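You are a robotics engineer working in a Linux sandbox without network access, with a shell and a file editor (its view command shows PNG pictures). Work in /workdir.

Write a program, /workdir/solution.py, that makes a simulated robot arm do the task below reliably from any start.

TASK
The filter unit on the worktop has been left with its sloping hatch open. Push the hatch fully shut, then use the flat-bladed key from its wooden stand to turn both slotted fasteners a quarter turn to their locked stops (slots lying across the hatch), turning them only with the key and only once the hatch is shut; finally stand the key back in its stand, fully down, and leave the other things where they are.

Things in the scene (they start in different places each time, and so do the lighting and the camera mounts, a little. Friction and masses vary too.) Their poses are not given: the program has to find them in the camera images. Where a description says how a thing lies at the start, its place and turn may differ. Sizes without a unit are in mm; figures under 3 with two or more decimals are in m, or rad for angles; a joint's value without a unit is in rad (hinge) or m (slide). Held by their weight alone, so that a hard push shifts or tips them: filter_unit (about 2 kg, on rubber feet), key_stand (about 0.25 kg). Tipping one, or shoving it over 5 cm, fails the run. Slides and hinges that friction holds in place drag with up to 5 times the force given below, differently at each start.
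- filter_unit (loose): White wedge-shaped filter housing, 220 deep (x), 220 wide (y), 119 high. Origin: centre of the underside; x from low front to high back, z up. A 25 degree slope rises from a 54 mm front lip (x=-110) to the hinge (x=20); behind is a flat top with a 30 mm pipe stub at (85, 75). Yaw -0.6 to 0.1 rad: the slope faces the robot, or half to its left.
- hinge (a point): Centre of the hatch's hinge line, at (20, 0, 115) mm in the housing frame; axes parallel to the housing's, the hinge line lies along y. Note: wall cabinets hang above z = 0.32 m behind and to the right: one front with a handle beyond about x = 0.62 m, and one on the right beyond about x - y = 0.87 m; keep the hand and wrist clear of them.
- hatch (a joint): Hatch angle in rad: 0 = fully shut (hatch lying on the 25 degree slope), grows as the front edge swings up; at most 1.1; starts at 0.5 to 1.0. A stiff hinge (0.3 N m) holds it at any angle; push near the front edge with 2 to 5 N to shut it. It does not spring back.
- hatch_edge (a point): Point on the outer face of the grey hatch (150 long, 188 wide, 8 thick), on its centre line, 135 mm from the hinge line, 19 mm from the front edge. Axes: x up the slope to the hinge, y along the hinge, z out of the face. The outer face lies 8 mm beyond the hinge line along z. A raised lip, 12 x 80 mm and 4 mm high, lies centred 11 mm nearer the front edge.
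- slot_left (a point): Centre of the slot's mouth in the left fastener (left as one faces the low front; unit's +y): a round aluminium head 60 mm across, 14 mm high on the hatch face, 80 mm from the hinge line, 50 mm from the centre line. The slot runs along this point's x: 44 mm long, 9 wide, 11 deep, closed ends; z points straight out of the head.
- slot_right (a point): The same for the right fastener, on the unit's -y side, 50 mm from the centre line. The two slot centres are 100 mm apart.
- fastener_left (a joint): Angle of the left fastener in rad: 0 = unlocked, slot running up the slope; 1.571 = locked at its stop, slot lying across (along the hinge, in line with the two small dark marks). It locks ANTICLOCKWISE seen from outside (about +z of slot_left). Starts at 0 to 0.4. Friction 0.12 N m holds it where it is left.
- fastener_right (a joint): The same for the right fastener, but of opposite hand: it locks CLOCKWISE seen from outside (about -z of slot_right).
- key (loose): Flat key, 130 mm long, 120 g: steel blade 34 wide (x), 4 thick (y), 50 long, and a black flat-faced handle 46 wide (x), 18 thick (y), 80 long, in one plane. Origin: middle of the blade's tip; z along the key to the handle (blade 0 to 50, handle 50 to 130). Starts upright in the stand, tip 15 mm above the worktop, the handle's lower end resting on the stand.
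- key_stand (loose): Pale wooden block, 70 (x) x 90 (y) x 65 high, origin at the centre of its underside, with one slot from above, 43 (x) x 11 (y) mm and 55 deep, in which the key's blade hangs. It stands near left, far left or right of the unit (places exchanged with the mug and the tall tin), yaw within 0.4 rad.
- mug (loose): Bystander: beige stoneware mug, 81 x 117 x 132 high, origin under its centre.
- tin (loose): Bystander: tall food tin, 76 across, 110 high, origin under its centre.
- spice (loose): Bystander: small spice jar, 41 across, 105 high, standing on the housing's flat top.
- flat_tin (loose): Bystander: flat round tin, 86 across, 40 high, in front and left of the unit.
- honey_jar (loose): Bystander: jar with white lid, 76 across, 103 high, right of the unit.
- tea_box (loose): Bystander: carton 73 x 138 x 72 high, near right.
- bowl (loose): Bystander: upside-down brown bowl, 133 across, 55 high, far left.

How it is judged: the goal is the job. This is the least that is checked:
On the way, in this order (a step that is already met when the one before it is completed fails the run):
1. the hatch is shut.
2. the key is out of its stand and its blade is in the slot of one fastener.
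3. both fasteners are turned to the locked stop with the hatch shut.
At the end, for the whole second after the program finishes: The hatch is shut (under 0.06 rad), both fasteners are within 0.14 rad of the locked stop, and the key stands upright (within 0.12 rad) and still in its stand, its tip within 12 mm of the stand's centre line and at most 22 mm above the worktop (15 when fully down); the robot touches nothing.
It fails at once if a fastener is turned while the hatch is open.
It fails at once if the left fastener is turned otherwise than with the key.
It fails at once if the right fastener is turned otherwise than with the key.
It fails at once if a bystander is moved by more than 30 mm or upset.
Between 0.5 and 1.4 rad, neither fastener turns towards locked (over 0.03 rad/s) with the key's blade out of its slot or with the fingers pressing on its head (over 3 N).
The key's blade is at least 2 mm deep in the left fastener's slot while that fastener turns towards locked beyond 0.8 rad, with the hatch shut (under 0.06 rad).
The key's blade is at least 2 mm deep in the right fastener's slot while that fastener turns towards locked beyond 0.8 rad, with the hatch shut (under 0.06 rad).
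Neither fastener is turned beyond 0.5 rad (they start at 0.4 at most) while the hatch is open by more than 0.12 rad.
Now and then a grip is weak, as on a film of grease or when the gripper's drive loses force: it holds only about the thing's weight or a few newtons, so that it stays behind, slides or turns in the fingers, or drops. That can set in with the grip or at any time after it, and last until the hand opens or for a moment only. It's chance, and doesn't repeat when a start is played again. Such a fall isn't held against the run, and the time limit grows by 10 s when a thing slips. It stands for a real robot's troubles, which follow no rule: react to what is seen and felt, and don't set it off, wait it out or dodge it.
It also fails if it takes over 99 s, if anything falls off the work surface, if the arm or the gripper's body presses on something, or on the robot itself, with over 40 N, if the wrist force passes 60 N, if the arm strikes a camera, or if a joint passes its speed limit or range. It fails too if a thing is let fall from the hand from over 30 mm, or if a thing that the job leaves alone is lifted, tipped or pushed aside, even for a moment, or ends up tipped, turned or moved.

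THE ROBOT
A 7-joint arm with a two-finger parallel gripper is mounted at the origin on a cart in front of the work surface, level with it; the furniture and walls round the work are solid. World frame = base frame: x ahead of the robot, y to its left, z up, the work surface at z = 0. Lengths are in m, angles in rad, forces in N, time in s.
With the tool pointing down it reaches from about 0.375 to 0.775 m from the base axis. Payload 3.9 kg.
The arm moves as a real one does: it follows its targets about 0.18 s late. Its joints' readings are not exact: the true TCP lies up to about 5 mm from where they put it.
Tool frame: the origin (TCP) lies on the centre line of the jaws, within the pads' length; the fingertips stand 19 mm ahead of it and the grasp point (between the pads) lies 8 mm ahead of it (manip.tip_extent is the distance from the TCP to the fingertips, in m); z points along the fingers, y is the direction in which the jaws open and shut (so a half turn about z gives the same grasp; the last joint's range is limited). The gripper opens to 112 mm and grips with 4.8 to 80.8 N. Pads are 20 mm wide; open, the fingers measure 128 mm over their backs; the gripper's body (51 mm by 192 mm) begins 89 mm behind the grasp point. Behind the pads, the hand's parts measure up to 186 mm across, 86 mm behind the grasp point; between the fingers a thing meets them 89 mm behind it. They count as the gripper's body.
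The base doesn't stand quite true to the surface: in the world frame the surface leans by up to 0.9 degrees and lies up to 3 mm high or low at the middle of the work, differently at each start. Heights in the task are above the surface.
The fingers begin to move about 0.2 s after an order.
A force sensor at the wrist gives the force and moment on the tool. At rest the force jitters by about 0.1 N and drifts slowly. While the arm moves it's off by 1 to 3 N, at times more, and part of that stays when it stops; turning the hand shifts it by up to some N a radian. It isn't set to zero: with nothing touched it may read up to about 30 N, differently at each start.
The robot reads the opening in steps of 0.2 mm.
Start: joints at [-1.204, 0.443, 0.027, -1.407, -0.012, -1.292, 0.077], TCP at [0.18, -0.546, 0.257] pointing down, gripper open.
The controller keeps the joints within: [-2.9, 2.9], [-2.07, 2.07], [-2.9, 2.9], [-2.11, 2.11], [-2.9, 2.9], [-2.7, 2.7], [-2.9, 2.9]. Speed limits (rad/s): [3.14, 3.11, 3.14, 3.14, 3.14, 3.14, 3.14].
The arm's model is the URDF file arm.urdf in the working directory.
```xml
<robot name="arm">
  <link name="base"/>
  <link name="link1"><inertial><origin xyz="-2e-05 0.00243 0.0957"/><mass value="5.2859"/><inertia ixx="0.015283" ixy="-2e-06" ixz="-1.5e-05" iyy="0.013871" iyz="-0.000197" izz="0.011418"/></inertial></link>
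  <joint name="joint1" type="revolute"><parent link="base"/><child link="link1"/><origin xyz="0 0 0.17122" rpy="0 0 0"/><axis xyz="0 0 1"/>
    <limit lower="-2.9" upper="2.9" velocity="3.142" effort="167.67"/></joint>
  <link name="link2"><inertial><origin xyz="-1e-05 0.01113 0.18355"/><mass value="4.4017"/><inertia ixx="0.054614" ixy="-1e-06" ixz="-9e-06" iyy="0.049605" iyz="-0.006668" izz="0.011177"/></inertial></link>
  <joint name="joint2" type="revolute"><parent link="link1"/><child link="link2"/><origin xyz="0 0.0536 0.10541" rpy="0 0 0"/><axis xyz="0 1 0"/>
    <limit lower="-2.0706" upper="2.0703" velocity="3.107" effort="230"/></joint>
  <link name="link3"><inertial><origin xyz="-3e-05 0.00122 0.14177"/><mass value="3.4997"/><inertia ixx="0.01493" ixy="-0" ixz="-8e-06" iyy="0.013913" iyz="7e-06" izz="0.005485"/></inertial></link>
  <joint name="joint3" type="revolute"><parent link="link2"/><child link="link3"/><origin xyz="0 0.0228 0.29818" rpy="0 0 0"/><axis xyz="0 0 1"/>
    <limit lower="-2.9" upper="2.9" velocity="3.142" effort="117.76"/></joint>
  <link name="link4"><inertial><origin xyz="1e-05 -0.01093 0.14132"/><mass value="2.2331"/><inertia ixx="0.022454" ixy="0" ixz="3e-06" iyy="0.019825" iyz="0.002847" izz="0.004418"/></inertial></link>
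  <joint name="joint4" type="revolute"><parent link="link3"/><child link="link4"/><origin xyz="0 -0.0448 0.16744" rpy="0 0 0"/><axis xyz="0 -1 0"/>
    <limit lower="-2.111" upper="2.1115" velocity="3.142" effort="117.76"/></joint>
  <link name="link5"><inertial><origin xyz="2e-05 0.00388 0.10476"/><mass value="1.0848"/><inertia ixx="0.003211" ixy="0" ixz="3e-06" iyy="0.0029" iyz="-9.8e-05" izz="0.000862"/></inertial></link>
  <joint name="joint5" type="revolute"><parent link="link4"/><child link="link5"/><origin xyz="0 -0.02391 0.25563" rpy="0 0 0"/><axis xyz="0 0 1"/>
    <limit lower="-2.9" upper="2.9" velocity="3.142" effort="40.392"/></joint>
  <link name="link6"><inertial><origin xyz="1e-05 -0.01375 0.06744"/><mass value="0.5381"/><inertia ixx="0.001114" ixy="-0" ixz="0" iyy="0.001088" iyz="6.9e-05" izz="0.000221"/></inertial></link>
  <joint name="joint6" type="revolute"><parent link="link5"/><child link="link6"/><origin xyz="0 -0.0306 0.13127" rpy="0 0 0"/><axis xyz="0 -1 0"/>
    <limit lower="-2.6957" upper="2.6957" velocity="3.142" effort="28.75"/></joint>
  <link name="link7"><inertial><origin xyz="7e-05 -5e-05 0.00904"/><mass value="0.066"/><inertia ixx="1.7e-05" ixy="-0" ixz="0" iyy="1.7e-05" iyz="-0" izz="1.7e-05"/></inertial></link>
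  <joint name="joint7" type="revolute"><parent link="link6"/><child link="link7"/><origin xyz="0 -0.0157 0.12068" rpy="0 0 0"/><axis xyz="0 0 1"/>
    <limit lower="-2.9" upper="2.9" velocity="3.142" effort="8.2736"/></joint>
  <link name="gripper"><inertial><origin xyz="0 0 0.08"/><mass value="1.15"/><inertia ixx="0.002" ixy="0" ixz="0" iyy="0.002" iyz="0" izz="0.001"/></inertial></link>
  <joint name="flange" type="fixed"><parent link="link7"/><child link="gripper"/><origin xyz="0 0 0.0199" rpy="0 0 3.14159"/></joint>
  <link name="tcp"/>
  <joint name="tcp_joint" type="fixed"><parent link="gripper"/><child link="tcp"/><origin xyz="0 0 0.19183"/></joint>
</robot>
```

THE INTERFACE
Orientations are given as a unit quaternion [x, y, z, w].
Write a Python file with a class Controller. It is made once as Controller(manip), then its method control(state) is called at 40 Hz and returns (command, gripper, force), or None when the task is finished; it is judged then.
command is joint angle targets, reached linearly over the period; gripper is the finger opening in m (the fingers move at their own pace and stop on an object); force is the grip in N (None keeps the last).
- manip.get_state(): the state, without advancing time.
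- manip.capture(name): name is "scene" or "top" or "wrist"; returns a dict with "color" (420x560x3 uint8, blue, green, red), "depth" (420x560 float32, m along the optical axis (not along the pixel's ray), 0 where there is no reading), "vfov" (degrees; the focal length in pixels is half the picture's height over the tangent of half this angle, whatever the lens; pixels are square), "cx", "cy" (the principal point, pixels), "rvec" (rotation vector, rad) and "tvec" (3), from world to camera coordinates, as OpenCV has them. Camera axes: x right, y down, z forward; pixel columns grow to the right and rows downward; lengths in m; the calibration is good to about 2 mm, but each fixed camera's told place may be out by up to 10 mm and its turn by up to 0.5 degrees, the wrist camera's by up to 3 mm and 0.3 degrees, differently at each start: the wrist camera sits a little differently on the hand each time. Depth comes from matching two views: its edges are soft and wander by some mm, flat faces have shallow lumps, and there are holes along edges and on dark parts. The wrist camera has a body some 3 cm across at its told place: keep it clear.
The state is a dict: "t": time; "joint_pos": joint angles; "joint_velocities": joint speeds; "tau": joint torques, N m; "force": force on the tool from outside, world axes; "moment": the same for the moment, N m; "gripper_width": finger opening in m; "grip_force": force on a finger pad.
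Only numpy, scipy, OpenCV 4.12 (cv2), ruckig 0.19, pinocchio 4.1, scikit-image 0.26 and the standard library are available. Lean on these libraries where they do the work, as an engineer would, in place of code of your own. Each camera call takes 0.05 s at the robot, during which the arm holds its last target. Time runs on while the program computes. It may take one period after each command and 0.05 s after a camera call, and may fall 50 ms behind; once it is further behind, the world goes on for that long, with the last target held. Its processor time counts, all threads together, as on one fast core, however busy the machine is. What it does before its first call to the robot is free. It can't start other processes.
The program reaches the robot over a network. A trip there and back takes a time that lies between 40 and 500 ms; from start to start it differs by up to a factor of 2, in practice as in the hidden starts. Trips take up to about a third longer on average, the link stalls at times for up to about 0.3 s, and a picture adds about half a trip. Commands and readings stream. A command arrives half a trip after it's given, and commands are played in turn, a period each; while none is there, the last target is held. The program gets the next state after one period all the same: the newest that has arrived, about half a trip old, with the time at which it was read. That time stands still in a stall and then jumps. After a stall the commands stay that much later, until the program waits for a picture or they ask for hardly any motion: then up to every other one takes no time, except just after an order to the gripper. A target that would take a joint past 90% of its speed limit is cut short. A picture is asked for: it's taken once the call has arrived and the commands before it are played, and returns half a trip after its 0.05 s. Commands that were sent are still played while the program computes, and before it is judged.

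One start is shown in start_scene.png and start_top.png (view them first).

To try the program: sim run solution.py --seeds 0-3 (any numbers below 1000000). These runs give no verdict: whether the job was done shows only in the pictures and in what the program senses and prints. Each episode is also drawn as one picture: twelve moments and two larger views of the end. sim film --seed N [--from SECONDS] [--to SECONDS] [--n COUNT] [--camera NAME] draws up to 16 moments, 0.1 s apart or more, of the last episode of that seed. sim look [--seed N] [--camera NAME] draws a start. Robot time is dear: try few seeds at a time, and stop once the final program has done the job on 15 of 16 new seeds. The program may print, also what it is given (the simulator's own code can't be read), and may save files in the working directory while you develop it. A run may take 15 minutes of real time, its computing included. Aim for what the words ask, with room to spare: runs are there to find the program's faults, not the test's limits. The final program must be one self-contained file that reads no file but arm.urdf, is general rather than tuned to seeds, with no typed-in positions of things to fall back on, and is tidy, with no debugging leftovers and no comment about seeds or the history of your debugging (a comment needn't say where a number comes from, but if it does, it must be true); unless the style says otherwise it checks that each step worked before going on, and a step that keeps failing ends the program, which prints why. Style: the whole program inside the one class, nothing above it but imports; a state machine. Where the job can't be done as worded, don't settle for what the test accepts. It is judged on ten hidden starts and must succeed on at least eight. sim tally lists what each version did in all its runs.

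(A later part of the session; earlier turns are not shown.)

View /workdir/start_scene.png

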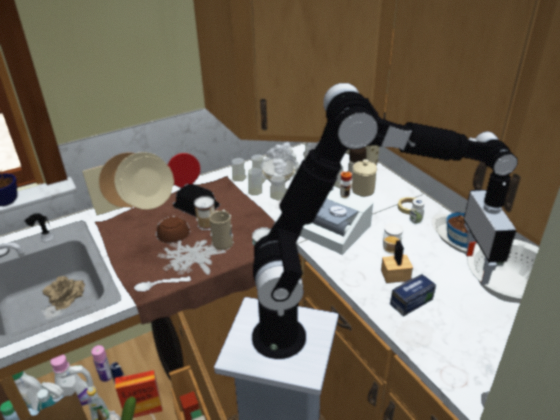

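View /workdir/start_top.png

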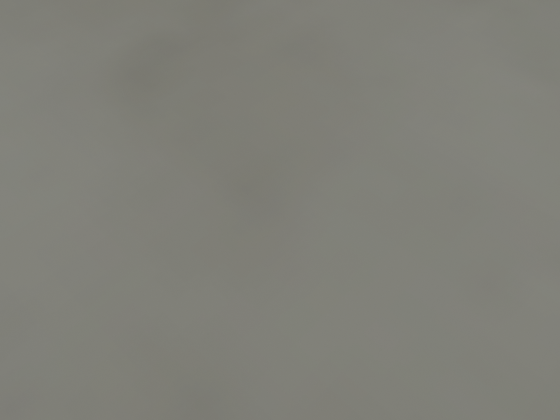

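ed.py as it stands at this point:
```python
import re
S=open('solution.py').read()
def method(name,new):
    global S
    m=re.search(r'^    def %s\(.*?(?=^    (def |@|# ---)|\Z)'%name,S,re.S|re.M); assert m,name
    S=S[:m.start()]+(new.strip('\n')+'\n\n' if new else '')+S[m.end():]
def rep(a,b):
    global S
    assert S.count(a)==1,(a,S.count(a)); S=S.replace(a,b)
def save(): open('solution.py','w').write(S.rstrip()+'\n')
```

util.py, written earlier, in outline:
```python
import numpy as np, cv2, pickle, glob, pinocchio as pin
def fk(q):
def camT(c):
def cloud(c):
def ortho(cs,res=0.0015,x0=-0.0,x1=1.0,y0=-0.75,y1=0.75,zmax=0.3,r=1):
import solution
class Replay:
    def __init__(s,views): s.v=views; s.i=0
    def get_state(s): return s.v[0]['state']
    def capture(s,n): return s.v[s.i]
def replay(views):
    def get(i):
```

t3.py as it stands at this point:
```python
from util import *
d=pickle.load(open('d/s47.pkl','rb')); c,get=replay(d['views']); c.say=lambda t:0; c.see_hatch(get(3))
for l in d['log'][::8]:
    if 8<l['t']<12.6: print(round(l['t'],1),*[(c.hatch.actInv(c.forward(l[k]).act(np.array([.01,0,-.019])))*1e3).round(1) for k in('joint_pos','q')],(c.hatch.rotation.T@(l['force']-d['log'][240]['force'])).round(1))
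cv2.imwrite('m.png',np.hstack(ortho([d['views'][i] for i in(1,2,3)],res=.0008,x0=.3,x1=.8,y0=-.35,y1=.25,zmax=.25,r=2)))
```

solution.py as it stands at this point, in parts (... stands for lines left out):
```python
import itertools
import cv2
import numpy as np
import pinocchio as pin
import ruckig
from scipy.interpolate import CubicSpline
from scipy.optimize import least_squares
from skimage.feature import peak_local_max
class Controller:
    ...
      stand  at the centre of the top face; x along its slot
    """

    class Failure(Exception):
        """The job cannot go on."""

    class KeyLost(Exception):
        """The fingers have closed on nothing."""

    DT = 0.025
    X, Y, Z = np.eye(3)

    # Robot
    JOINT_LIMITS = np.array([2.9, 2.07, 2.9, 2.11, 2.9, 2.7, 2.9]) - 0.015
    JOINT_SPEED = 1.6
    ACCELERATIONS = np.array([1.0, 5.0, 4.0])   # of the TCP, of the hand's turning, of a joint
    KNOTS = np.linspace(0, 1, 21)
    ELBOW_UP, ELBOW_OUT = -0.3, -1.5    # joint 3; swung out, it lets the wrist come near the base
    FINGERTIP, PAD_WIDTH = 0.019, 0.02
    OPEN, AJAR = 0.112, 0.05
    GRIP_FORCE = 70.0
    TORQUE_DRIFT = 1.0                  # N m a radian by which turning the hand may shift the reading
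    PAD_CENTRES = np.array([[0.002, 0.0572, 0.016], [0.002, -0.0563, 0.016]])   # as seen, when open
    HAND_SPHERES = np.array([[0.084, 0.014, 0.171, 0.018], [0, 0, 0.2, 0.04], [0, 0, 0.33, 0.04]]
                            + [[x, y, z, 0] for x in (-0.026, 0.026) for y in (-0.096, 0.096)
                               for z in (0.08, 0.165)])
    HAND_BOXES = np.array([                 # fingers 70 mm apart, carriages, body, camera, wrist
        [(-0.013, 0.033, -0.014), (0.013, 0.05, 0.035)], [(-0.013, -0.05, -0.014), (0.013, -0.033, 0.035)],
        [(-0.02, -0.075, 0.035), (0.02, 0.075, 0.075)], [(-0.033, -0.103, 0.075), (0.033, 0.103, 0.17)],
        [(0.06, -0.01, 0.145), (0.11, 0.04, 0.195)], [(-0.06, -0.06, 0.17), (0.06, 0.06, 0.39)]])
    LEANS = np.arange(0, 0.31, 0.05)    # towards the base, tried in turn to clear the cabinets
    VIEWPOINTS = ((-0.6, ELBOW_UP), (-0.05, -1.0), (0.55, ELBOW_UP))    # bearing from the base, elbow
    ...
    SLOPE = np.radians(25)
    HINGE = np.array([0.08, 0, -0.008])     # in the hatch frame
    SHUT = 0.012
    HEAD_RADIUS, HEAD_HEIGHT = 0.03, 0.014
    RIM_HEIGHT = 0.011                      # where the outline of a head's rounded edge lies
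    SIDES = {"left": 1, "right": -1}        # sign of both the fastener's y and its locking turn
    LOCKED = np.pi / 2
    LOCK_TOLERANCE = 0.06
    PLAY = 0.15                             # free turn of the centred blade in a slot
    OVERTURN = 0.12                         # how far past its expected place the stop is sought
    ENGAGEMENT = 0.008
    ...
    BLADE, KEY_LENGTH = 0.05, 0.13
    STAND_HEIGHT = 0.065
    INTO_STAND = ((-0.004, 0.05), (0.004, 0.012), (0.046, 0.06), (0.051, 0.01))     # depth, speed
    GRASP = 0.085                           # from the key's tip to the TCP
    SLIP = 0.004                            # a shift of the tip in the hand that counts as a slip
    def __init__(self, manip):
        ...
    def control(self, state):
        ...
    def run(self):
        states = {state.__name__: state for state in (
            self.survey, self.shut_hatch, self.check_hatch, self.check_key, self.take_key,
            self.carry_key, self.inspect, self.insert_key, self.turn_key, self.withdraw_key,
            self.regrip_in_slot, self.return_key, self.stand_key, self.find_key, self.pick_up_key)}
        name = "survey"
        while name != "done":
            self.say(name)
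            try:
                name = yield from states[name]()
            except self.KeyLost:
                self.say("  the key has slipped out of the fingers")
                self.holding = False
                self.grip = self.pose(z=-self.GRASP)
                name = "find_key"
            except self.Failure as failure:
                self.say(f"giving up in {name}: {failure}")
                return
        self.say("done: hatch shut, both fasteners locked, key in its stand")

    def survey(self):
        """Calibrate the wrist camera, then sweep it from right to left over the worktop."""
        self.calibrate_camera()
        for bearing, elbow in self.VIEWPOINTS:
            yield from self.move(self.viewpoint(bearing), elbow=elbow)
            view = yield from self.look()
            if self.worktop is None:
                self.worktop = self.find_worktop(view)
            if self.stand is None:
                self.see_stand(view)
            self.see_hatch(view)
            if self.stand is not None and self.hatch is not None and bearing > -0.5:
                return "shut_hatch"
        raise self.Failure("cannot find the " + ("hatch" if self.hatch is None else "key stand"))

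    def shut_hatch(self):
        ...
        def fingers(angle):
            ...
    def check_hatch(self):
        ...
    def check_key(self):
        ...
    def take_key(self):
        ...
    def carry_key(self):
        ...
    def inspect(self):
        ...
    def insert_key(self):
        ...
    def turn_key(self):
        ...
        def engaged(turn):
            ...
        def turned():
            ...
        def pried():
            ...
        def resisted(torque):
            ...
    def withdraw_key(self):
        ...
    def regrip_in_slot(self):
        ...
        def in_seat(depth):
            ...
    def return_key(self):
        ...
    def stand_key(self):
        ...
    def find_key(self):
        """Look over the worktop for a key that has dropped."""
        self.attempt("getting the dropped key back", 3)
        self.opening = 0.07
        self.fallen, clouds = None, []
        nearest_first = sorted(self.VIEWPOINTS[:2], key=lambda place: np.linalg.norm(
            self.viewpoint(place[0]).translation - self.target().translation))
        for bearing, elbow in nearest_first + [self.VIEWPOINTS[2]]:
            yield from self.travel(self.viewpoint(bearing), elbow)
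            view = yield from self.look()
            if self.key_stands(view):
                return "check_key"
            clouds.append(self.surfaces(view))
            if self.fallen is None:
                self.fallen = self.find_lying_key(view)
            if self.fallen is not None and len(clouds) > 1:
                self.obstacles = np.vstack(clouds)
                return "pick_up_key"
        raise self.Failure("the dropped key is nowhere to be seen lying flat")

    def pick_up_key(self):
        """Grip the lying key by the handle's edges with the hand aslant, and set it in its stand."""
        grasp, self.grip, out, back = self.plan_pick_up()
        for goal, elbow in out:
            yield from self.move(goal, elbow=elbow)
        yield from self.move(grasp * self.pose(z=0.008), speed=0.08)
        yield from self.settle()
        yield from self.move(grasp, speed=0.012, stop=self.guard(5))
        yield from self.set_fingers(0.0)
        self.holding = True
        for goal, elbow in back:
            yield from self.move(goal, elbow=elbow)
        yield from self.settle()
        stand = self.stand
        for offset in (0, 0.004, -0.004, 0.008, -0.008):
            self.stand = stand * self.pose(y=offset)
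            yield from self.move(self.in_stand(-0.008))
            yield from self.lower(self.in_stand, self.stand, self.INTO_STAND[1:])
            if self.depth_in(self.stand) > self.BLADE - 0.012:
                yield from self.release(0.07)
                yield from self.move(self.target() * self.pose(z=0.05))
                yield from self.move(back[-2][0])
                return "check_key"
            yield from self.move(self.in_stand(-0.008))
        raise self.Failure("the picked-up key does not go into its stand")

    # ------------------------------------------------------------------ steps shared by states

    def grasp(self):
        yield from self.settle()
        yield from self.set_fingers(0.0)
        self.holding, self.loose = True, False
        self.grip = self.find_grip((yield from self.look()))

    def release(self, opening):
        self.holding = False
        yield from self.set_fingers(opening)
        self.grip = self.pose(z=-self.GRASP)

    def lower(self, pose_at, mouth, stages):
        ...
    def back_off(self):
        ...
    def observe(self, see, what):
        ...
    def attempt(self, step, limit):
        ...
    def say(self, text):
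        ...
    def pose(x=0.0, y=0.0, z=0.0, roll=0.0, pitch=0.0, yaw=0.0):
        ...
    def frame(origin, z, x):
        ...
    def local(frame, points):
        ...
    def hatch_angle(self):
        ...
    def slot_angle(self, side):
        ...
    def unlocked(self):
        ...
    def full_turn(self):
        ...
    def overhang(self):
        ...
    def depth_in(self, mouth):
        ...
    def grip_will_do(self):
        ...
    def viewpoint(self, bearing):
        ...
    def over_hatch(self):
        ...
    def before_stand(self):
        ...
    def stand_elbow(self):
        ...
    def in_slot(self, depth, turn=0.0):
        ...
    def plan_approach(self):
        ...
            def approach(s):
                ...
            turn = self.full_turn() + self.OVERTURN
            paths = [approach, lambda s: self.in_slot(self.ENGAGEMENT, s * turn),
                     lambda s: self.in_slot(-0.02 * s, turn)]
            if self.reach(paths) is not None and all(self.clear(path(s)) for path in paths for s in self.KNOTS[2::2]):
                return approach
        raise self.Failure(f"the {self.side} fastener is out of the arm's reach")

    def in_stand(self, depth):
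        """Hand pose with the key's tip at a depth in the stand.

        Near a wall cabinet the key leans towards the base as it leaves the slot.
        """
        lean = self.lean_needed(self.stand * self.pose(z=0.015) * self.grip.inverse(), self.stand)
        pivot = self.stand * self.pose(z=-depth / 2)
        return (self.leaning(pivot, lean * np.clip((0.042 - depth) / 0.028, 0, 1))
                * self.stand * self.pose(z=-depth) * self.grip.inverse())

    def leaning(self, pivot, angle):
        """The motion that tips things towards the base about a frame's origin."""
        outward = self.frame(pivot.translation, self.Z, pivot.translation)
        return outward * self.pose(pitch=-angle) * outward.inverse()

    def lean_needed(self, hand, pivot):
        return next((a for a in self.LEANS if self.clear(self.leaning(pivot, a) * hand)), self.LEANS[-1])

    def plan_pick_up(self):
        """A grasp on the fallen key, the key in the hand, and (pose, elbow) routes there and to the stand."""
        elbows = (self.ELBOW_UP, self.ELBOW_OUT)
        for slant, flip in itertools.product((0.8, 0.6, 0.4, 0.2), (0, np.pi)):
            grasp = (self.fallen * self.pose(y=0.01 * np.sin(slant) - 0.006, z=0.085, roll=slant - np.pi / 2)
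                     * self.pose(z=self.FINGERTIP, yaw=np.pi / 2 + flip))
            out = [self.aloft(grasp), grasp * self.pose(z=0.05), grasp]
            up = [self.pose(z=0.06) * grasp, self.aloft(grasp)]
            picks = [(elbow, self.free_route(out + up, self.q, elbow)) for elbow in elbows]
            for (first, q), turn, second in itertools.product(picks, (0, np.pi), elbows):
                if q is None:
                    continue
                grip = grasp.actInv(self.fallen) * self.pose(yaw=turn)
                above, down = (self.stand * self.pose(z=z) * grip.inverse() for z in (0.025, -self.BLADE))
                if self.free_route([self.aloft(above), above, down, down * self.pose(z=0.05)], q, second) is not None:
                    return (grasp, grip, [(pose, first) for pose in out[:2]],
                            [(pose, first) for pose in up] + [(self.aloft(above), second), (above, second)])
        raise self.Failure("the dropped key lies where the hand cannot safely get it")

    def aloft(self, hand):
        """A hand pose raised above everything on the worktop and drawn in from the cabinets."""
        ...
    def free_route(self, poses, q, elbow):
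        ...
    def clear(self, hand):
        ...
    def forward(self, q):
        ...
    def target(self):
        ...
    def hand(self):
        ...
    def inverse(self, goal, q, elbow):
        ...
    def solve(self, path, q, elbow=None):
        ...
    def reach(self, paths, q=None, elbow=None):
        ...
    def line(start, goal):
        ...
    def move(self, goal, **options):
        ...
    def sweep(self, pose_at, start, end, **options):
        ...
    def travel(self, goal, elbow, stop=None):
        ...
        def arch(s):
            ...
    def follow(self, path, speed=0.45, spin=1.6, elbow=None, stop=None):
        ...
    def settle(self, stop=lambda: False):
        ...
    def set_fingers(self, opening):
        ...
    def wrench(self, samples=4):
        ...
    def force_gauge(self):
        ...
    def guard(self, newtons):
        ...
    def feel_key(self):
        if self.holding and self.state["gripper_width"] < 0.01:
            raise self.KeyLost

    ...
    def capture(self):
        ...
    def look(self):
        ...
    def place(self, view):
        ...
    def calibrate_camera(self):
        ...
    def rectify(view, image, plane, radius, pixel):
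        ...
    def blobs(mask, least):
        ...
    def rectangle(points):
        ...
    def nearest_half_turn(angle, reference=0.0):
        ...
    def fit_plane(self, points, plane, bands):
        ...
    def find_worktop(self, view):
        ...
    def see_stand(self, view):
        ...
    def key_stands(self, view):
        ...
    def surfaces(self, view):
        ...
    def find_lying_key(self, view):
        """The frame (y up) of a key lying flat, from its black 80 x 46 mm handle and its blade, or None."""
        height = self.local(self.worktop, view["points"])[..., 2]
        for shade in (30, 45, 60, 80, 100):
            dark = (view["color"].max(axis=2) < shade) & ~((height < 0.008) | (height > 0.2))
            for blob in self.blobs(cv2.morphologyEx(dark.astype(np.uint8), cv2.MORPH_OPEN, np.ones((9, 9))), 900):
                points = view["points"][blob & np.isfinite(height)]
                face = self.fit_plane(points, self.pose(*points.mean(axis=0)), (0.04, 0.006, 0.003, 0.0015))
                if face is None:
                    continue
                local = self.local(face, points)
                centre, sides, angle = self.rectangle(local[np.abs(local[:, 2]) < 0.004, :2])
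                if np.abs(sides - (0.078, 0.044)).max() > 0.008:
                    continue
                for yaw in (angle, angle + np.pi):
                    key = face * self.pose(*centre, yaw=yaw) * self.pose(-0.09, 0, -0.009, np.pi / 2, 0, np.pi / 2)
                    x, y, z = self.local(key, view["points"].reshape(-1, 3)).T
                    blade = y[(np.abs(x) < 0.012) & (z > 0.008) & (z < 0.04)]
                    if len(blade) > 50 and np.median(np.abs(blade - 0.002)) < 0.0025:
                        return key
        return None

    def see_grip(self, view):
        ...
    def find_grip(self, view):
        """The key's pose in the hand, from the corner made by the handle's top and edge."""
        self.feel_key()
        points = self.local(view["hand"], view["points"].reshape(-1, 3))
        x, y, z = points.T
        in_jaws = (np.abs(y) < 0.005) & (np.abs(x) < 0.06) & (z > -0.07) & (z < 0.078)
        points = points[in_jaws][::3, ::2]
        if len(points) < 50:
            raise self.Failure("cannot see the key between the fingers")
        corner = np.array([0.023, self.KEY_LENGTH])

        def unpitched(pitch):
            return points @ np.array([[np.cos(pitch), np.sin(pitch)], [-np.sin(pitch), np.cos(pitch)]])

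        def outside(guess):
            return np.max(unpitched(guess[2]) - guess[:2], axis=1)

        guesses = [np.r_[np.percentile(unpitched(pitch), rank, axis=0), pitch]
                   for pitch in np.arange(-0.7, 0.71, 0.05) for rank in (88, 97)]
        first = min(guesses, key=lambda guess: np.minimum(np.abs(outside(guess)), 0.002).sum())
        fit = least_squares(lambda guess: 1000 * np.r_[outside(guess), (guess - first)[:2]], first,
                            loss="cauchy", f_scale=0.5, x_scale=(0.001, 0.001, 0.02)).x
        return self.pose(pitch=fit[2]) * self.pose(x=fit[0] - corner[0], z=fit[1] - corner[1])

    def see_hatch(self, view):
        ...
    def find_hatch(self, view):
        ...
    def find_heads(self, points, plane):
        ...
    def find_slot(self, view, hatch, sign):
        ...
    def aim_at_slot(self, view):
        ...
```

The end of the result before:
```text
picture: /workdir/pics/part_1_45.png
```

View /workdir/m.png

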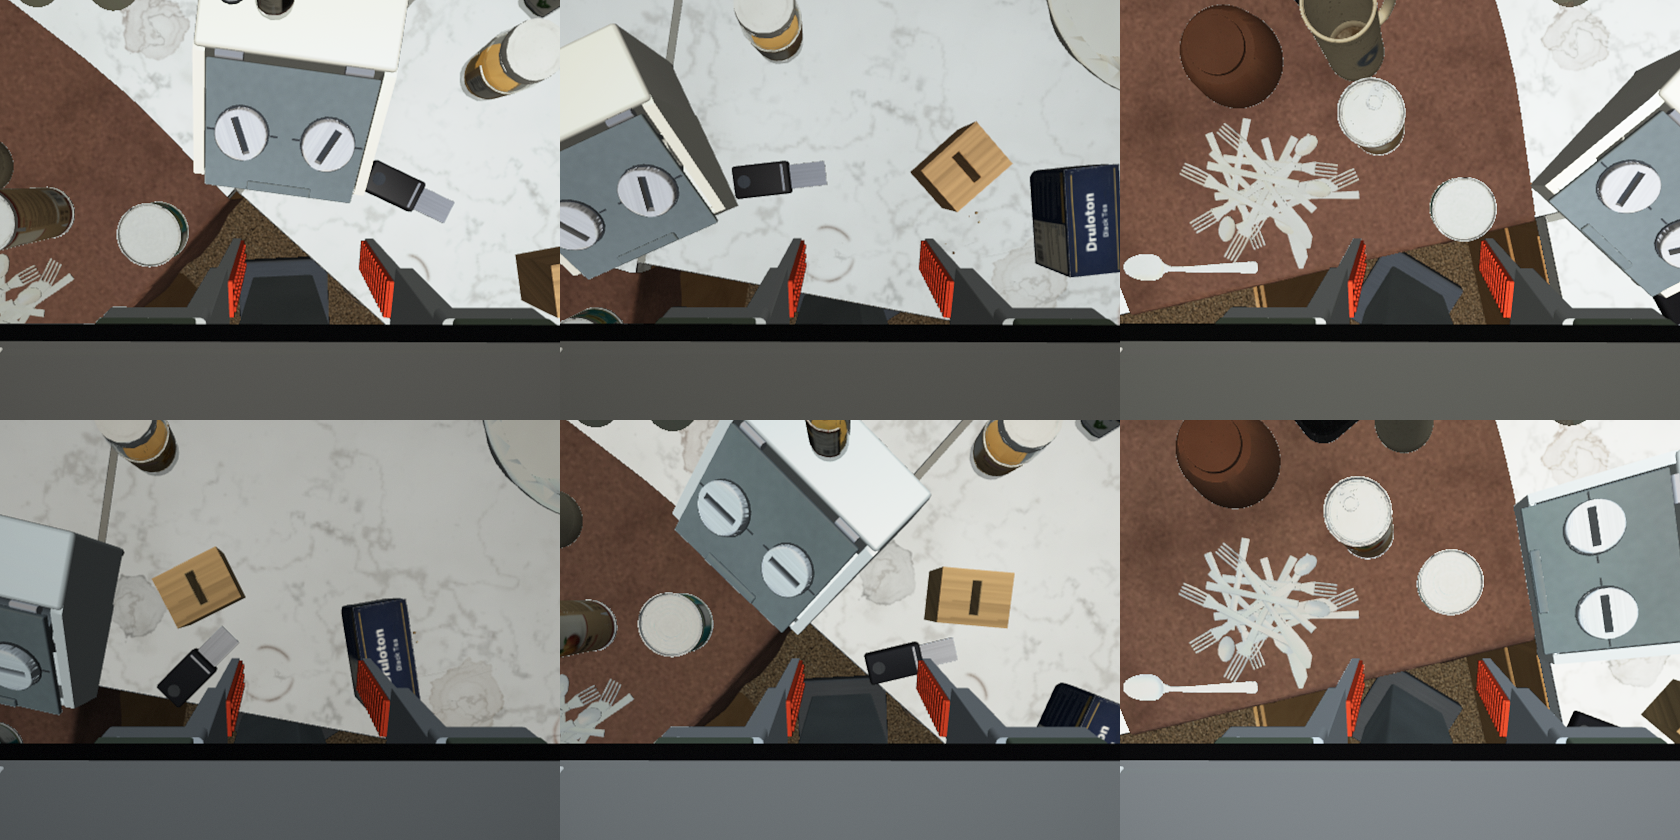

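```bash
cd /workdir; cat > e6.py <<'E'
from ed import *
rep('''            for blob in self.blobs(cv2.morphologyEx(dark.astype(np.uint8), cv2.MORPH_OPEN, np.ones((9, 9))), 900):
''','''            dark = cv2.morphologyEx(dark.astype(np.uint8), cv2.MORPH_OPEN, np.ones((7, 7)))
            for blob in self.blobs(dark, 900):
''')
rep('''            dark = (view["color"].max(axis=2) < shade)''','''            dark = (unmarked < shade)''')
rep('''        for shade in (30''','''        unmarked = cv2.morphologyEx(view["color"].max(axis=2), cv2.MORPH_OPEN, np.ones((5, 5)))
        for shade in (30''')
rep('''            raise self.Failure("cannot see the key between the fingers")''','''            raise self.KeyLost''')
rep('"""The fingers have closed on nothing."""','"""The key is no longer between the fingers."""')
save()
E
python3 e6.py; cat > t3.py <<'E'
from util import *
import time,sys
for s in sys.argv[1:]:
    d=pickle.load(open('d/s%s.pkl'%s,'rb')); c,get=replay(d['views']); c.see_stand(get(4)); i=[v['name'] for v in d['views']].index('find_key')
    R=c.rectangle
    def r(p):
        o=R(p)
        if .05<o[1][0]<.1: print('  ',o)
        return o
    c.rectangle=r
    for k in(i,i+1):
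        v=get(k); t=time.process_time(); f=c.find_lying_key(v); print(sp(f),time.process_time()-t)
        if c.fallen is None: c.fallen=f
    c.obstacles=np.vstack([c.surfaces(get(k)) for k in(i,i+1)]); c.q=c.state['joint_pos']
    fr=c.free_route
    def g(poses,q,e):
        o=fr(poses,q,e); paths=[c.line(a,b) for a,b in zip([c.forward(q)]+poses,poses)]; n=[c.reach(paths[:k+1],q,e) is not None for k in range(len(paths))]
        print('   ',len(poses),e,o is not None,np.array(n,int),np.array([c.clear(p) for p in poses],int),sp(poses[2])); return o
    c.free_route=g
    t=time.process_time()
    try: p=c.plan_pick_up(); print(sp(p[0]),sp(p[1]))
    except c.Failure as e: print(e)
    print(time.process_time()-t)
E
OMP_NUM_THREADS=1 python3 t3.py 43 28
```

```text
   (array([0.0012, 0.0102]), array([0.0789, 0.0427]), np.float64(1.079014736213938))
[ 425.7 -248.4   11.3][1.576 0.02  2.65 ] 0.01379366500000001
   (array([-0.0001,  0.0034]), array([0.0693, 0.0627]), np.float64(3.115175560314807))
   (array([0.0011, 0.0024]), array([0.0777, 0.0436]), np.float64(1.0646907911328922))
[ 425.  -250.5   10.8][1.576 0.02  2.636] 0.01404203599999998
    5 -0.3 False [1 1 1 1 1] [1 0 1 0 1] [ 472.  -161.3   25.2][ 0.029 -0.805 -2.083]
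    5 -1.5 False [1 1 1 1 1] [1 0 1 0 1] [ 472.  -161.3   25.2][ 0.029 -0.805 -2.083]
    5 -0.3 False [1 1 1 1 1] [1 0 1 0 1] [ 472.  -161.3   25.2][-0.029  0.805  1.058]
    5 -1.5 False [1 1 1 1 1] [1 0 1 0 1] [ 472.  -161.3   25.2][-0.029  0.805  1.058]
    5 -0.3 False [1 1 1 1 1] [1 1 1 1 1] [ 470.6 -163.8   26.1][ 0.025 -0.605 -2.076]
    5 -1.5 False [1 1 1 1 1] [1 1 1 1 1] [ 470.6 -163.8   26.1][ 0.025 -0.605 -2.076]
    5 -0.3 False [1 1 1 1 1] [1 1 1 1 1] [ 470.6 -163.8   26.1][-0.025  0.605  1.065]
    5 -1.5 False [1 1 1 1 1] [1 1 1 1 1] [ 470.6 -163.8   26.1][-0.025  0.605  1.065]
    5 -0.3 False [1 1 1 1 1] [1 1 1 1 1] [ 469.1 -166.7   26.2][ 0.022 -0.405 -2.071]
    5 -1.5 False [1 1 1 1 1] [1 1 1 1 1] [ 469.1 -166.7   26.2][ 0.022 -0.405 -2.071]
    5 -0.3 False [1 1 1 1 1] [1 1 1 1 1] [ 469.1 -166.7   26.2][-0.022  0.405  1.07 ]
    5 -1.5 False [1 1 1 1 1] [1 1 1 1 1] [ 469.1 -166.7   26.2][-0.022  0.405  1.07 ]
    5 -0.3 True [1 1 1 1 1] [1 1 1 1 1] [ 467.4 -169.9   25.4][ 0.021 -0.205 -2.067]
    5 -1.5 True [1 1 1 1 1] [1 1 1 1 1] [ 467.4 -169.9   25.4][ 0.021 -0.205 -2.067]
    4 -0.3 False [0 0 0 0] [1 1 1 1] [ 328.6 -384.9  105.4][-0.02   1.379  1.69 ]
    4 -1.5 False [0 0 0 0] [1 1 1 1] [ 328.6 -384.9  105.4][-0.02   1.379  1.69 ]
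    4 -0.3 False [1 1 1 0] [0 1 1 1] [ 332.6 -413.8  105.6][ 0.018  1.363 -1.415]
    4 -1.5 False [0 0 0 0] [0 1 1 1] [ 332.6 -413.8  105.6][ 0.018  1.363 -1.415]
    4 -0.3 False [0 0 0 0] [1 1 1 1] [ 328.6 -384.9  105.4][-0.02   1.379  1.69 ]
    4 -1.5 False [0 0 0 0] [1 1 1 1] [ 328.6 -384.9  105.4][-0.02   1.379  1.69 ]
    4 -0.3 False [1 1 1 0] [0 1 1 1] [ 332.6 -413.8  105.6][ 0.018  1.363 -1.415]
    4 -1.5 False [0 0 0 0] [0 1 1 1] [ 332.6 -413.8  105.6][ 0.018  1.363 -1.415]
    5 -0.3 True [1 1 1 1 1] [1 1 1 1 1] [ 467.4 -169.9   25.4][-0.021  0.205  1.075]
    5 -1.5 True [1 1 1 1 1] [1 1 1 1 1] [ 467.4 -169.9   25.4][-0.021  0.205  1.075]
    4 -0.3 False [0 0 0 0] [1 1 1 1] [ 328.6 -384.9  105.4][ 0.02  -1.379 -1.452]
    4 -1.5 False [0 0 0 0] [1 1 1 1] [ 328.6 -384.9  105.4][ 0.02  -1.379 -1.452]
    4 -0.3 False [1 1 1 0] [0 1 1 1] [ 332.6 -413.8  105.6][-0.018 -1.363  1.727]
    4 -1.5 False [0 0 0 0] [0 1 1 1] [ 332.6 -413.8  105.6][-0.018 -1.363  1.727]
    4 -0.3 False [0 0 0 0] [1 1 1 1] [ 328.6 -384.9  105.4][ 0.02  -1.379 -1.452]
    4 -1.5 False [0 0 0 0] [1 1 1 1] [ 328.6 -384.9  105.4][ 0.02  -1.379 -1.452]
    4 -0.3 False [1 1 1 0] [0 1 1 1] [ 332.6 -413.8  105.6][-0.018 -1.363  1.727]
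    4 -1.5 False [0 0 0 0] [0 1 1 1] [ 332.6 -413.8  105.6][-0.018 -1.363  1.727]
the dropped key lies where the hand cannot safely get it
0.829437558
   (array([-0.0007,  0.0026]), array([0.0774, 0.0427]), np.float64(1.7511237079598534))
[ 406.6 -177.5    8.1][ 1.575  0.018 -2.961] 0.011952744999999876
   (array([-0.0026,  0.    ]), array([0.0674, 0.0638]), np.float64(1.6468573310486445))
   (array([-0.0042,  0.0004]), array([0.0769, 0.0451]), np.float64(1.759726816834759))
[ 407.3 -174.7    8.7][ 1.576  0.    -2.953] 0.013631616000000069
    5 -0.3 False [1 0 0 0 0] [1 1 1 1 1] [388.7 -80.4  22.1][ 0.026 -0.804 -1.409]
    5 -1.5 False [1 1 1 1 1] [1 1 1 1 1] [388.7 -80.4  22.1][ 0.026 -0.804 -1.409]
    5 -0.3 False [1 0 0 0 0] [1 1 1 1 1] [388.7 -80.4  22.1][-0.026  0.804  1.733]
    5 -1.5 False [1 1 1 1 1] [1 1 1 1 1] [388.7 -80.4  22.1][-0.026  0.804  1.733]
    5 -0.3 False [1 0 0 0 0] [1 1 1 1 1] [389.2 -83.3  23. ][ 0.022 -0.604 -1.403]
    5 -1.5 True [1 1 1 1 1] [1 1 1 1 1] [389.2 -83.3  23. ][ 0.022 -0.604 -1.403]
    4 -0.3 False [1 1 1 1] [1 1 1 1] [ 479.3 -167.3  110.6][-0.018  0.971  1.417]
    4 -1.5 False [1 1 1 1] [1 1 1 1] [ 479.3 -167.3  110.6][-0.018  0.971  1.417]
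    4 -0.3 False [1 1 1 1] [0 0 0 0] [ 475.  -197.7  110.6][ 0.018  0.971 -1.695]
    4 -1.5 False [1 1 1 1] [0 0 0 0] [ 475.  -197.7  110.6][ 0.018  0.971 -1.695]
    5 -0.3 False [1 0 0 0 0] [1 1 1 1 1] [389.2 -83.3  23. ][-0.022  0.604  1.739]
    5 -1.5 True [1 1 1 1 1] [1 1 1 1 1] [389.2 -83.3  23. ][-0.022  0.604  1.739]
    4 -0.3 False [0 0 0 0] [1 1 1 1] [ 479.3 -167.3  110.6][ 0.018 -0.971 -1.725]
    4 -1.5 False [0 0 0 0] [1 1 1 1] [ 479.3 -167.3  110.6][ 0.018 -0.971 -1.725]
    4 -0.3 False [1 1 1 1] [0 0 0 0] [ 475.  -197.7  110.6][-0.018 -0.971  1.447]
    4 -1.5 False [1 1 1 1] [0 0 0 0] [ 475.  -197.7  110.6][-0.018 -0.971  1.447]
    5 -0.3 False [1 0 0 0 0] [1 1 1 1 1] [389.8 -86.6  23.1][ 0.019 -0.404 -1.398]
    5 -1.5 True [1 1 1 1 1] [1 1 1 1 1] [389.8 -86.6  23.1][ 0.019 -0.404 -1.398]
    4 -0.3 False [1 1 1 1] [1 1 1 1] [ 479.3 -167.2  107.3][-0.026  1.171  1.408]
    4 -1.5 False [1 1 1 1] [1 1 1 1] [ 479.3 -167.2  107.3][-0.026  1.171  1.408]
    4 -0.3 False [1 1 1 1] [0 0 1 1] [ 475.1 -197.7  107.3][ 0.026  1.171 -1.686]
    4 -1.5 False [0 0 0 0] [0 0 1 1] [ 475.1 -197.7  107.3][ 0.026  1.171 -1.686]
    5 -0.3 False [1 0 0 0 0] [1 1 1 1 1] [389.8 -86.6  23.1][-0.019  0.404  1.744]
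    5 -1.5 True [1 1 1 1 1] [1 1 1 1 1] [389.8 -86.6  23.1][-0.019  0.404  1.744]
    4 -0.3 False [0 0 0 0] [1 1 1 1] [ 479.3 -167.2  107.3][ 0.026 -1.171 -1.734]
    4 -1.5 False [0 0 0 0] [1 1 1 1] [ 479.3 -167.2  107.3][ 0.026 -1.171 -1.734]
    4 -0.3 False [1 1 1 1] [0 0 1 1] [ 475.1 -197.7  107.3][-0.026 -1.171  1.456]
    4 -1.5 False [0 0 0 0] [0 0 1 1] [ 475.1 -197.7  107.3][-0.026 -1.171  1.456]
    5 -0.3 False [1 0 0 0 0] [1 1 1 1 1] [390.4 -90.1  22.4][ 0.018 -0.204 -1.394]
    5 -1.5 True [1 1 1 1 1] [1 1 1 1 1] [390.4 -90.1  22.4][ 0.018 -0.204 -1.394]
    4 -0.3 False [1 1 1 1] [1 1 1 1] [ 479.3 -168.   103.7][-0.051  1.37   1.382]
    4 -1.5 False [1 1 1 1] [1 1 1 1] [ 479.3 -168.   103.7][-0.051  1.37   1.382]
    4 -0.3 False [1 1 1 1] [0 1 1 1] [ 475.2 -196.9  103.7][ 0.051  1.371 -1.66 ]
    4 -1.5 False [0 0 0 0] [0 1 1 1] [ 475.2 -196.9  103.7][ 0.051  1.371 -1.66 ]
    5 -0.3 False [1 0 0 0 0] [1 1 1 1 1] [390.4 -90.1  22.4][-0.018  0.204  1.747]
    5 -1.5 False [1 0 0 0 0] [1 1 1 1 1] [390.4 -90.1  22.4][-0.018  0.204  1.747]
the dropped key lies where the hand cannot safely get it
0.8619544210000001
```

```bash
cd /workdir; cat > t4.py <<'E'
from util import *
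for s in (28,29,30,40,41,42,43,44,45,46,47):
    d=pickle.load(open('d/s%s.pkl'%s,'rb')); c,get=replay(d['views']); c.say=lambda t:0; c.see_stand(get(4)); c.see_hatch(get(3))
    O=np.vstack([c.surfaces(get(k)) for k in(1,2,3)]); x,y,z=c.local(c.hatch,O).T; O=O[~((abs(y)<.1)&(x<.09)&(x>-.1)&(z>.016))]; x,y,z=c.local(c.stand,O).T; O=O[~((abs(y)<.03)&(abs(x)<.04)&(z>.003))]
    print(s,sp(c.stand))
    for slant in (.8,.5,.25):
      o=[]
      for turn in(0,np.pi):
        for flip in(0,np.pi):
            H=c.stand*c.pose(z=-.05,yaw=turn)*c.pose(y=.01*np.sin(slant)-.006,z=.085,roll=slant-np.pi/2)*c.pose(z=.019,yaw=np.pi/2+flip)
            P=c.local(H,O)[:,None]; ins=np.all((P>c.HAND_BOXES[:,0])&(P<c.HAND_BOXES[:,1]),axis=2).sum(0); r=''
            for e in(.6,-.3,-1.5):
                r+=str(int(any(c.inverse(H,np.array([np.arctan2(H.translation[1],H.translation[0]),.6,e,-1.7,a,-1,b]),e) is not None for a in(-1,0,1) for b in(-2,0,2))))
            o.append('%s hit%s clr%d%d'%(r,''.join(str(k) for k in np.flatnonzero(ins>2)).ljust(3),c.clear(H),c.clear(c.pose(z=.07)*H)))
      print('   ',slant,' | '.join(o))
E
python3 t4.py
```

```text
28 [ 477.6 -182.5   64.9][ 0.    -0.01  -0.139]
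    0.8 111 hit    clr11 | 111 hit    clr11 | 111 hit    clr00 | 111 hit    clr00
    0.5 111 hit34  clr11 | 011 hit3   clr11 | 111 hit    clr10 | 111 hit    clr10
    0.25 111 hit345 clr11 | 011 hit35  clr11 | 110 hit    clr11 | 110 hit    clr11
29 [ 359.  -366.9   70.9][-0.013 -0.006 -0.351]
    0.8 011 hit    clr11 | 011 hit    clr11 | 111 hit    clr00 | 110 hit    clr00
    0.5 011 hit4   clr11 | 011 hit    clr11 | 111 hit4   clr10 | 110 hit    clr10
    0.25 011 hit345 clr11 | 011 hit35  clr11 | 110 hit35  clr11 | 110 hit35  clr11
30 [ 516.4 -183.9   64.5][-0.005 -0.015 -0.033]
    0.8 111 hit    clr11 | 111 hit    clr11 | 111 hit    clr00 | 111 hit    clr00
    0.5 111 hit23  clr11 | 111 hit23  clr11 | 111 hit    clr10 | 111 hit    clr10
    0.25 111 hit2345 clr11 | 011 hit235 clr11 | 111 hit23  clr11 | 111 hit23  clr11
40 [ 416.4 -169.9   66.3][-0.004  0.013 -0.071]
    0.8 011 hit    clr11 | 011 hit    clr11 | 111 hit    clr00 | 110 hit    clr00
    0.5 111 hit    clr11 | 011 hit    clr11 | 111 hit    clr10 | 110 hit    clr10
    0.25 011 hit3   clr11 | 011 hit3   clr11 | 110 hit    clr11 | 110 hit    clr11
41 [ 407.7 -339.7   70. ][-0.013  0.003  0.098]
    0.8 000 hit    clr11 | 001 hit    clr11 | 111 hit    clr00 | 110 hit    clr00
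    0.5 001 hit    clr11 | 011 hit    clr11 | 111 hit4   clr10 | 110 hit    clr10
    0.25 000 hit    clr11 | 000 hit    clr11 | 111 hit5   clr11 | 111 hit5   clr10
42 [ 372.  -253.4   62.1][ 0.006 -0.003  0.373]
    0.8 000 hit    clr11 | 000 hit    clr11 | 111 hit    clr00 | 101 hit    clr00
    0.5 000 hit    clr11 | 000 hit    clr11 | 111 hit    clr10 | 101 hit    clr10
    0.25 000 hit    clr11 | 000 hit    clr11 | 110 hit    clr11 | 110 hit    clr11
43 [ 330.8 -399.6   66.7][-0.008 -0.004  0.138]
    0.8 001 hit    clr11 | 001 hit    clr11 | 111 hit    clr00 | 110 hit    clr00
    0.5 000 hit    clr11 | 000 hit    clr11 | 111 hit    clr10 | 110 hit    clr10
    0.25 000 hit    clr11 | 000 hit    clr11 | 110 hit3   clr11 | 110 hit3   clr11
44 [ 418.  -314.3   66.4][-0.01  -0.003 -0.043]
    0.8 001 hit    clr11 | 001 hit    clr11 | 111 hit    clr00 | 110 hit    clr00
    0.5 001 hit    clr11 | 011 hit    clr11 | 111 hit4   clr10 | 110 hit    clr10
    0.25 000 hit5   clr11 | 000 hit5   clr11 | 111 hit5   clr11 | 111 hit5   clr11
45 [ 364.  -360.1   65.1][0.    0.007 0.18 ]
    0.8 001 hit    clr11 | 001 hit    clr11 | 111 hit    clr00 | 110 hit    clr00
    0.5 000 hit    clr11 | 000 hit    clr11 | 111 hit4   clr10 | 110 hit    clr10
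    0.25 000 hit    clr11 | 000 hit    clr11 | 110 hit5   clr11 | 110 hit5   clr11
46 [ 385.7 -276.9   65.8][-0.011 -0.003  0.307]
    0.8 000 hit    clr11 | 000 hit    clr11 | 111 hit    clr00 | 110 hit    clr00
    0.5 000 hit    clr11 | 000 hit    clr11 | 111 hit    clr10 | 110 hit    clr10
    0.25 000 hit    clr11 | 000 hit    clr11 | 110 hit    clr11 | 110 hit    clr11
47 [ 385.1 -295.1   65.3][-0.008  0.006 -0.195]
    0.8 001 hit    clr11 | 001 hit    clr11 | 111 hit    clr00 | 110 hit    clr00
    0.5 011 hit    clr11 | 001 hit    clr11 | 111 hit    clr10 | 110 hit    clr10
    0.25 011 hit345 clr11 | 011 hit35  clr11 | 110 hit5   clr11 | 110 hit5   clr11
```

```bash
cd /workdir; cat > e7.py <<'E'
from ed import *
method('plan_pick_up','''
    def plan_pick_up(self):
        """A grip on the fallen key, with free routes from the present pose to it and to the stand."""
        for slant, flip in itertools.product((0.8, 0.65, 0.5, 0.35, 0.2), (0, np.pi)):
            hand = (self.pose(y=self.PAD_WIDTH / 2 * np.sin(slant) - 0.006, z=0.09, roll=slant - np.pi / 2)
                    * self.pose(z=self.FINGERTIP, yaw=np.pi / 2 + flip))
            grasp = self.fallen * hand
            fetch = self.free_route([self.raised(grasp, 0.15), self.pose(z=0.04) * grasp, grasp], hand.inverse())
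            for turn in (0, np.pi) if fetch else ():
                grip = hand.actInv(self.pose(yaw=turn))
                above, down = (self.in_stand(depth, grip) for depth in (-0.015, self.BLADE))
                bring = self.free_route([self.raised(above, 0.03), above, down], grip)
                if bring:
                    return grip, fetch, bring
        raise self.Failure("the dropped key lies where the hand cannot safely get it")
''')
method('aloft','''
    def raised(self, hand, height):
        """A hand pose lifted, and drawn towards the base as far as the cabinets require."""
        inward = -hand.translation[:2] / np.linalg.norm(hand.translation[:2])
        poses = [self.pose(*(inward * distance), height) * hand for distance in np.arange(0, 0.2, 0.02)]
        return next(filter(self.clear, poses), poses[-1])
''')
method('free_route','''
    def free_route(self, poses, grip):
        """(poses, elbow) if straight moves through the poses are free and within reach, else None."""
        paths = [self.line(a, b) for a, b in zip([self.target()] + poses, poses)]
        tall = self.obstacles[self.obstacles[:, 2] > 0.085]
        for hand in (path(s) for path in paths[::-1] for s in (1, 0.8, 0.6, 0.4, 0.2)):
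            points = self.local(hand, self.obstacles)
            points = points[(points[:, 2] > -0.02) & (np.abs(points[:, :2]).max(axis=1) < 0.11), None]
            in_hand = np.all((points > self.HAND_BOXES[:, 0]) & (points < self.HAND_BOXES[:, 1]), axis=2)
            middle = hand * grip * self.pose(z=self.KEY_LENGTH / 2)
            in_key = np.all(np.abs(self.local(middle, tall)) < (0.028, 0.014, 0.07), axis=1)
            if in_hand.sum() + in_key.sum() > 2 or not self.clear(hand):
                return None
        for elbow in (self.ELBOW_UP, self.ELBOW_OUT, 0.5):
            q = self.reach(paths[:1], elbow=elbow)
            if q is not None and self.reach(paths[1:], q) is not None:
                return poses, elbow
        return None
''')
rep("def in_stand(self, depth):","def in_stand(self, depth, grip=None):")
rep('''        lean = self.lean_needed(self.stand * self.pose(z=0.015) * self.grip.inverse(), self.stand)''','''        hand = (self.grip if grip is None else grip).inverse()
        lean = self.lean_needed(self.stand * self.pose(z=0.015) * hand, self.stand)''')
rep("* self.stand * self.pose(z=-depth) * self.grip.inverse())","* self.stand * self.pose(z=-depth) * hand)")
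method('pick_up_key','''
    def pick_up_key(self):
        """Grip the lying key by the handle's edges with the hand aslant, and set it in its stand."""
        bearing, elbow = self.VIEWPOINTS[0]
        hub = self.viewpoint(bearing)
        yield from self.move(hub, elbow=elbow)
        self.grip, (fetch, fetch_elbow), (bring, bring_elbow) = self.plan_pick_up()
        for goal in fetch[:2]:
            yield from self.move(goal, elbow=fetch_elbow)
        yield from self.move(self.pose(z=0.008) * fetch[2], speed=0.08)
        yield from self.settle()
        yield from self.move(fetch[2], speed=0.012, stop=self.guard(5))
        yield from self.set_fingers(0.0)
        self.holding = True
        for goal in fetch[1::-1]:
            yield from self.move(goal)
        yield from self.move(hub, elbow=elbow)
        for goal in bring[:2]:
            yield from self.move(goal, elbow=bring_elbow)
        stand = self.stand
        for offset in (0, 0.004, -0.004, 0.008, -0.008):
            self.stand = stand * self.pose(y=offset)
            yield from self.move(self.in_stand(-0.008))
            yield from self.settle()
            yield from self.lower(self.in_stand, self.stand, self.INTO_STAND[1:])
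            if self.depth_in(self.stand) > self.BLADE - 0.012:
                yield from self.release(self.ASTRIDE)
                for goal in bring[1::-1]:
                    yield from self.move(goal)
                yield from self.move(hub, elbow=elbow)
                return "check_key"
            yield from self.move(self.in_stand(-0.008))
        raise self.Failure("the picked-up key does not go into its stand")
''')
rep("OPEN, AJAR = 0.112, 0.05","OPEN, ASTRIDE, AJAR = 0.112, 0.07, 0.05")
rep("self.opening = 0.07","self.opening = self.ASTRIDE")
rep('''        nearest_first = sorted(self.VIEWPOINTS[:2], key=lambda place: np.linalg.norm(
            self.viewpoint(place[0]).translation - self.target().translation))
        for bearing, elbow in nearest_first + [self.VIEWPOINTS[2]]:''','''        right, ahead, left = self.VIEWPOINTS
        for bearing, elbow in (ahead, right, left):''')
rep('''            if self.key_stands(view):
                return "check_key"
            clouds''','''            self.see_stand(view)
            if self.key_stands(view):
                return "check_key"
            clouds''')
rep("if self.fallen is not None and len(clouds) > 1:","if self.fallen is not None and len(clouds) >= (3 if self.stand.translation[1] > 0 else 2):")
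save()
E
python3 e7.py; cat > t4.py <<'E'
from util import *
import time
rng=np.random.default_rng(0)
for s in (28,29,30,40,41,42,43,44,45,46,47):
    d=pickle.load(open('d/s%s.pkl'%s,'rb')); c,get=replay(d['views']); c.say=lambda t:0; c.see_stand(get(4)); c.see_hatch(get(3))
    O=np.vstack([c.surfaces(get(k)) for k in(1,2,3)]); x,y,z=c.local(c.hatch,O).T; O=O[~((abs(y)<.1)&(x<.09)&(x>-.1)&(z>.016))]; x,y,z=c.local(c.stand,O).T; O=O[~((abs(y)<.03)&(abs(x)<.04)&(z>.003))]
    c.obstacles=O; c.q=d['views'][1]['state']['joint_pos']; o=[];tm=0
    while len(o)<8:
        p=(c.stand.translation+c.hatch.translation)/2+rng.normal(0,.07,3)
        if p[0]-p[1]<.48: continue
        f=c.worktop*c.pose(*p[:2],.009,np.pi/2,0,rng.uniform(-3.14,3.14))
        if np.all(abs(c.local(f,O[O[:,2]>.02]))<(.03,.2,.07),1).any(): continue
        c.fallen=f*c.pose(z=-.065); t=time.process_time()
        try: g=c.plan_pick_up(); o.append(str(np.arcsin(g[0].rotation[2,2]).round(2)))
        except c.Failure: o.append('-')
        tm=max(tm,time.process_time()-t)
    print(s,*o,round(tm,1))
E
OMP_NUM_THREADS=1 python3 t4.py
```

```text
28 - - 0.2 - - 0.2 0.5 - 0.5
29 - - - - - - 0.8 - 0.2
30 - 0.8 - - - - - - 0.4
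40 - - - - 0.5 0.2 - - 0.2
41 - - 0.35 0.35 0.5 - - - 0.4
42 - - - - - - - - 0.3
43 - - - - - - - - 0.5
44 - - - - - - - - 0.4
45 - - - - - - - - 0.6
46 - - - - - - - - 0.6
47 - - - 0.5 - - - 0.65 0.1
```

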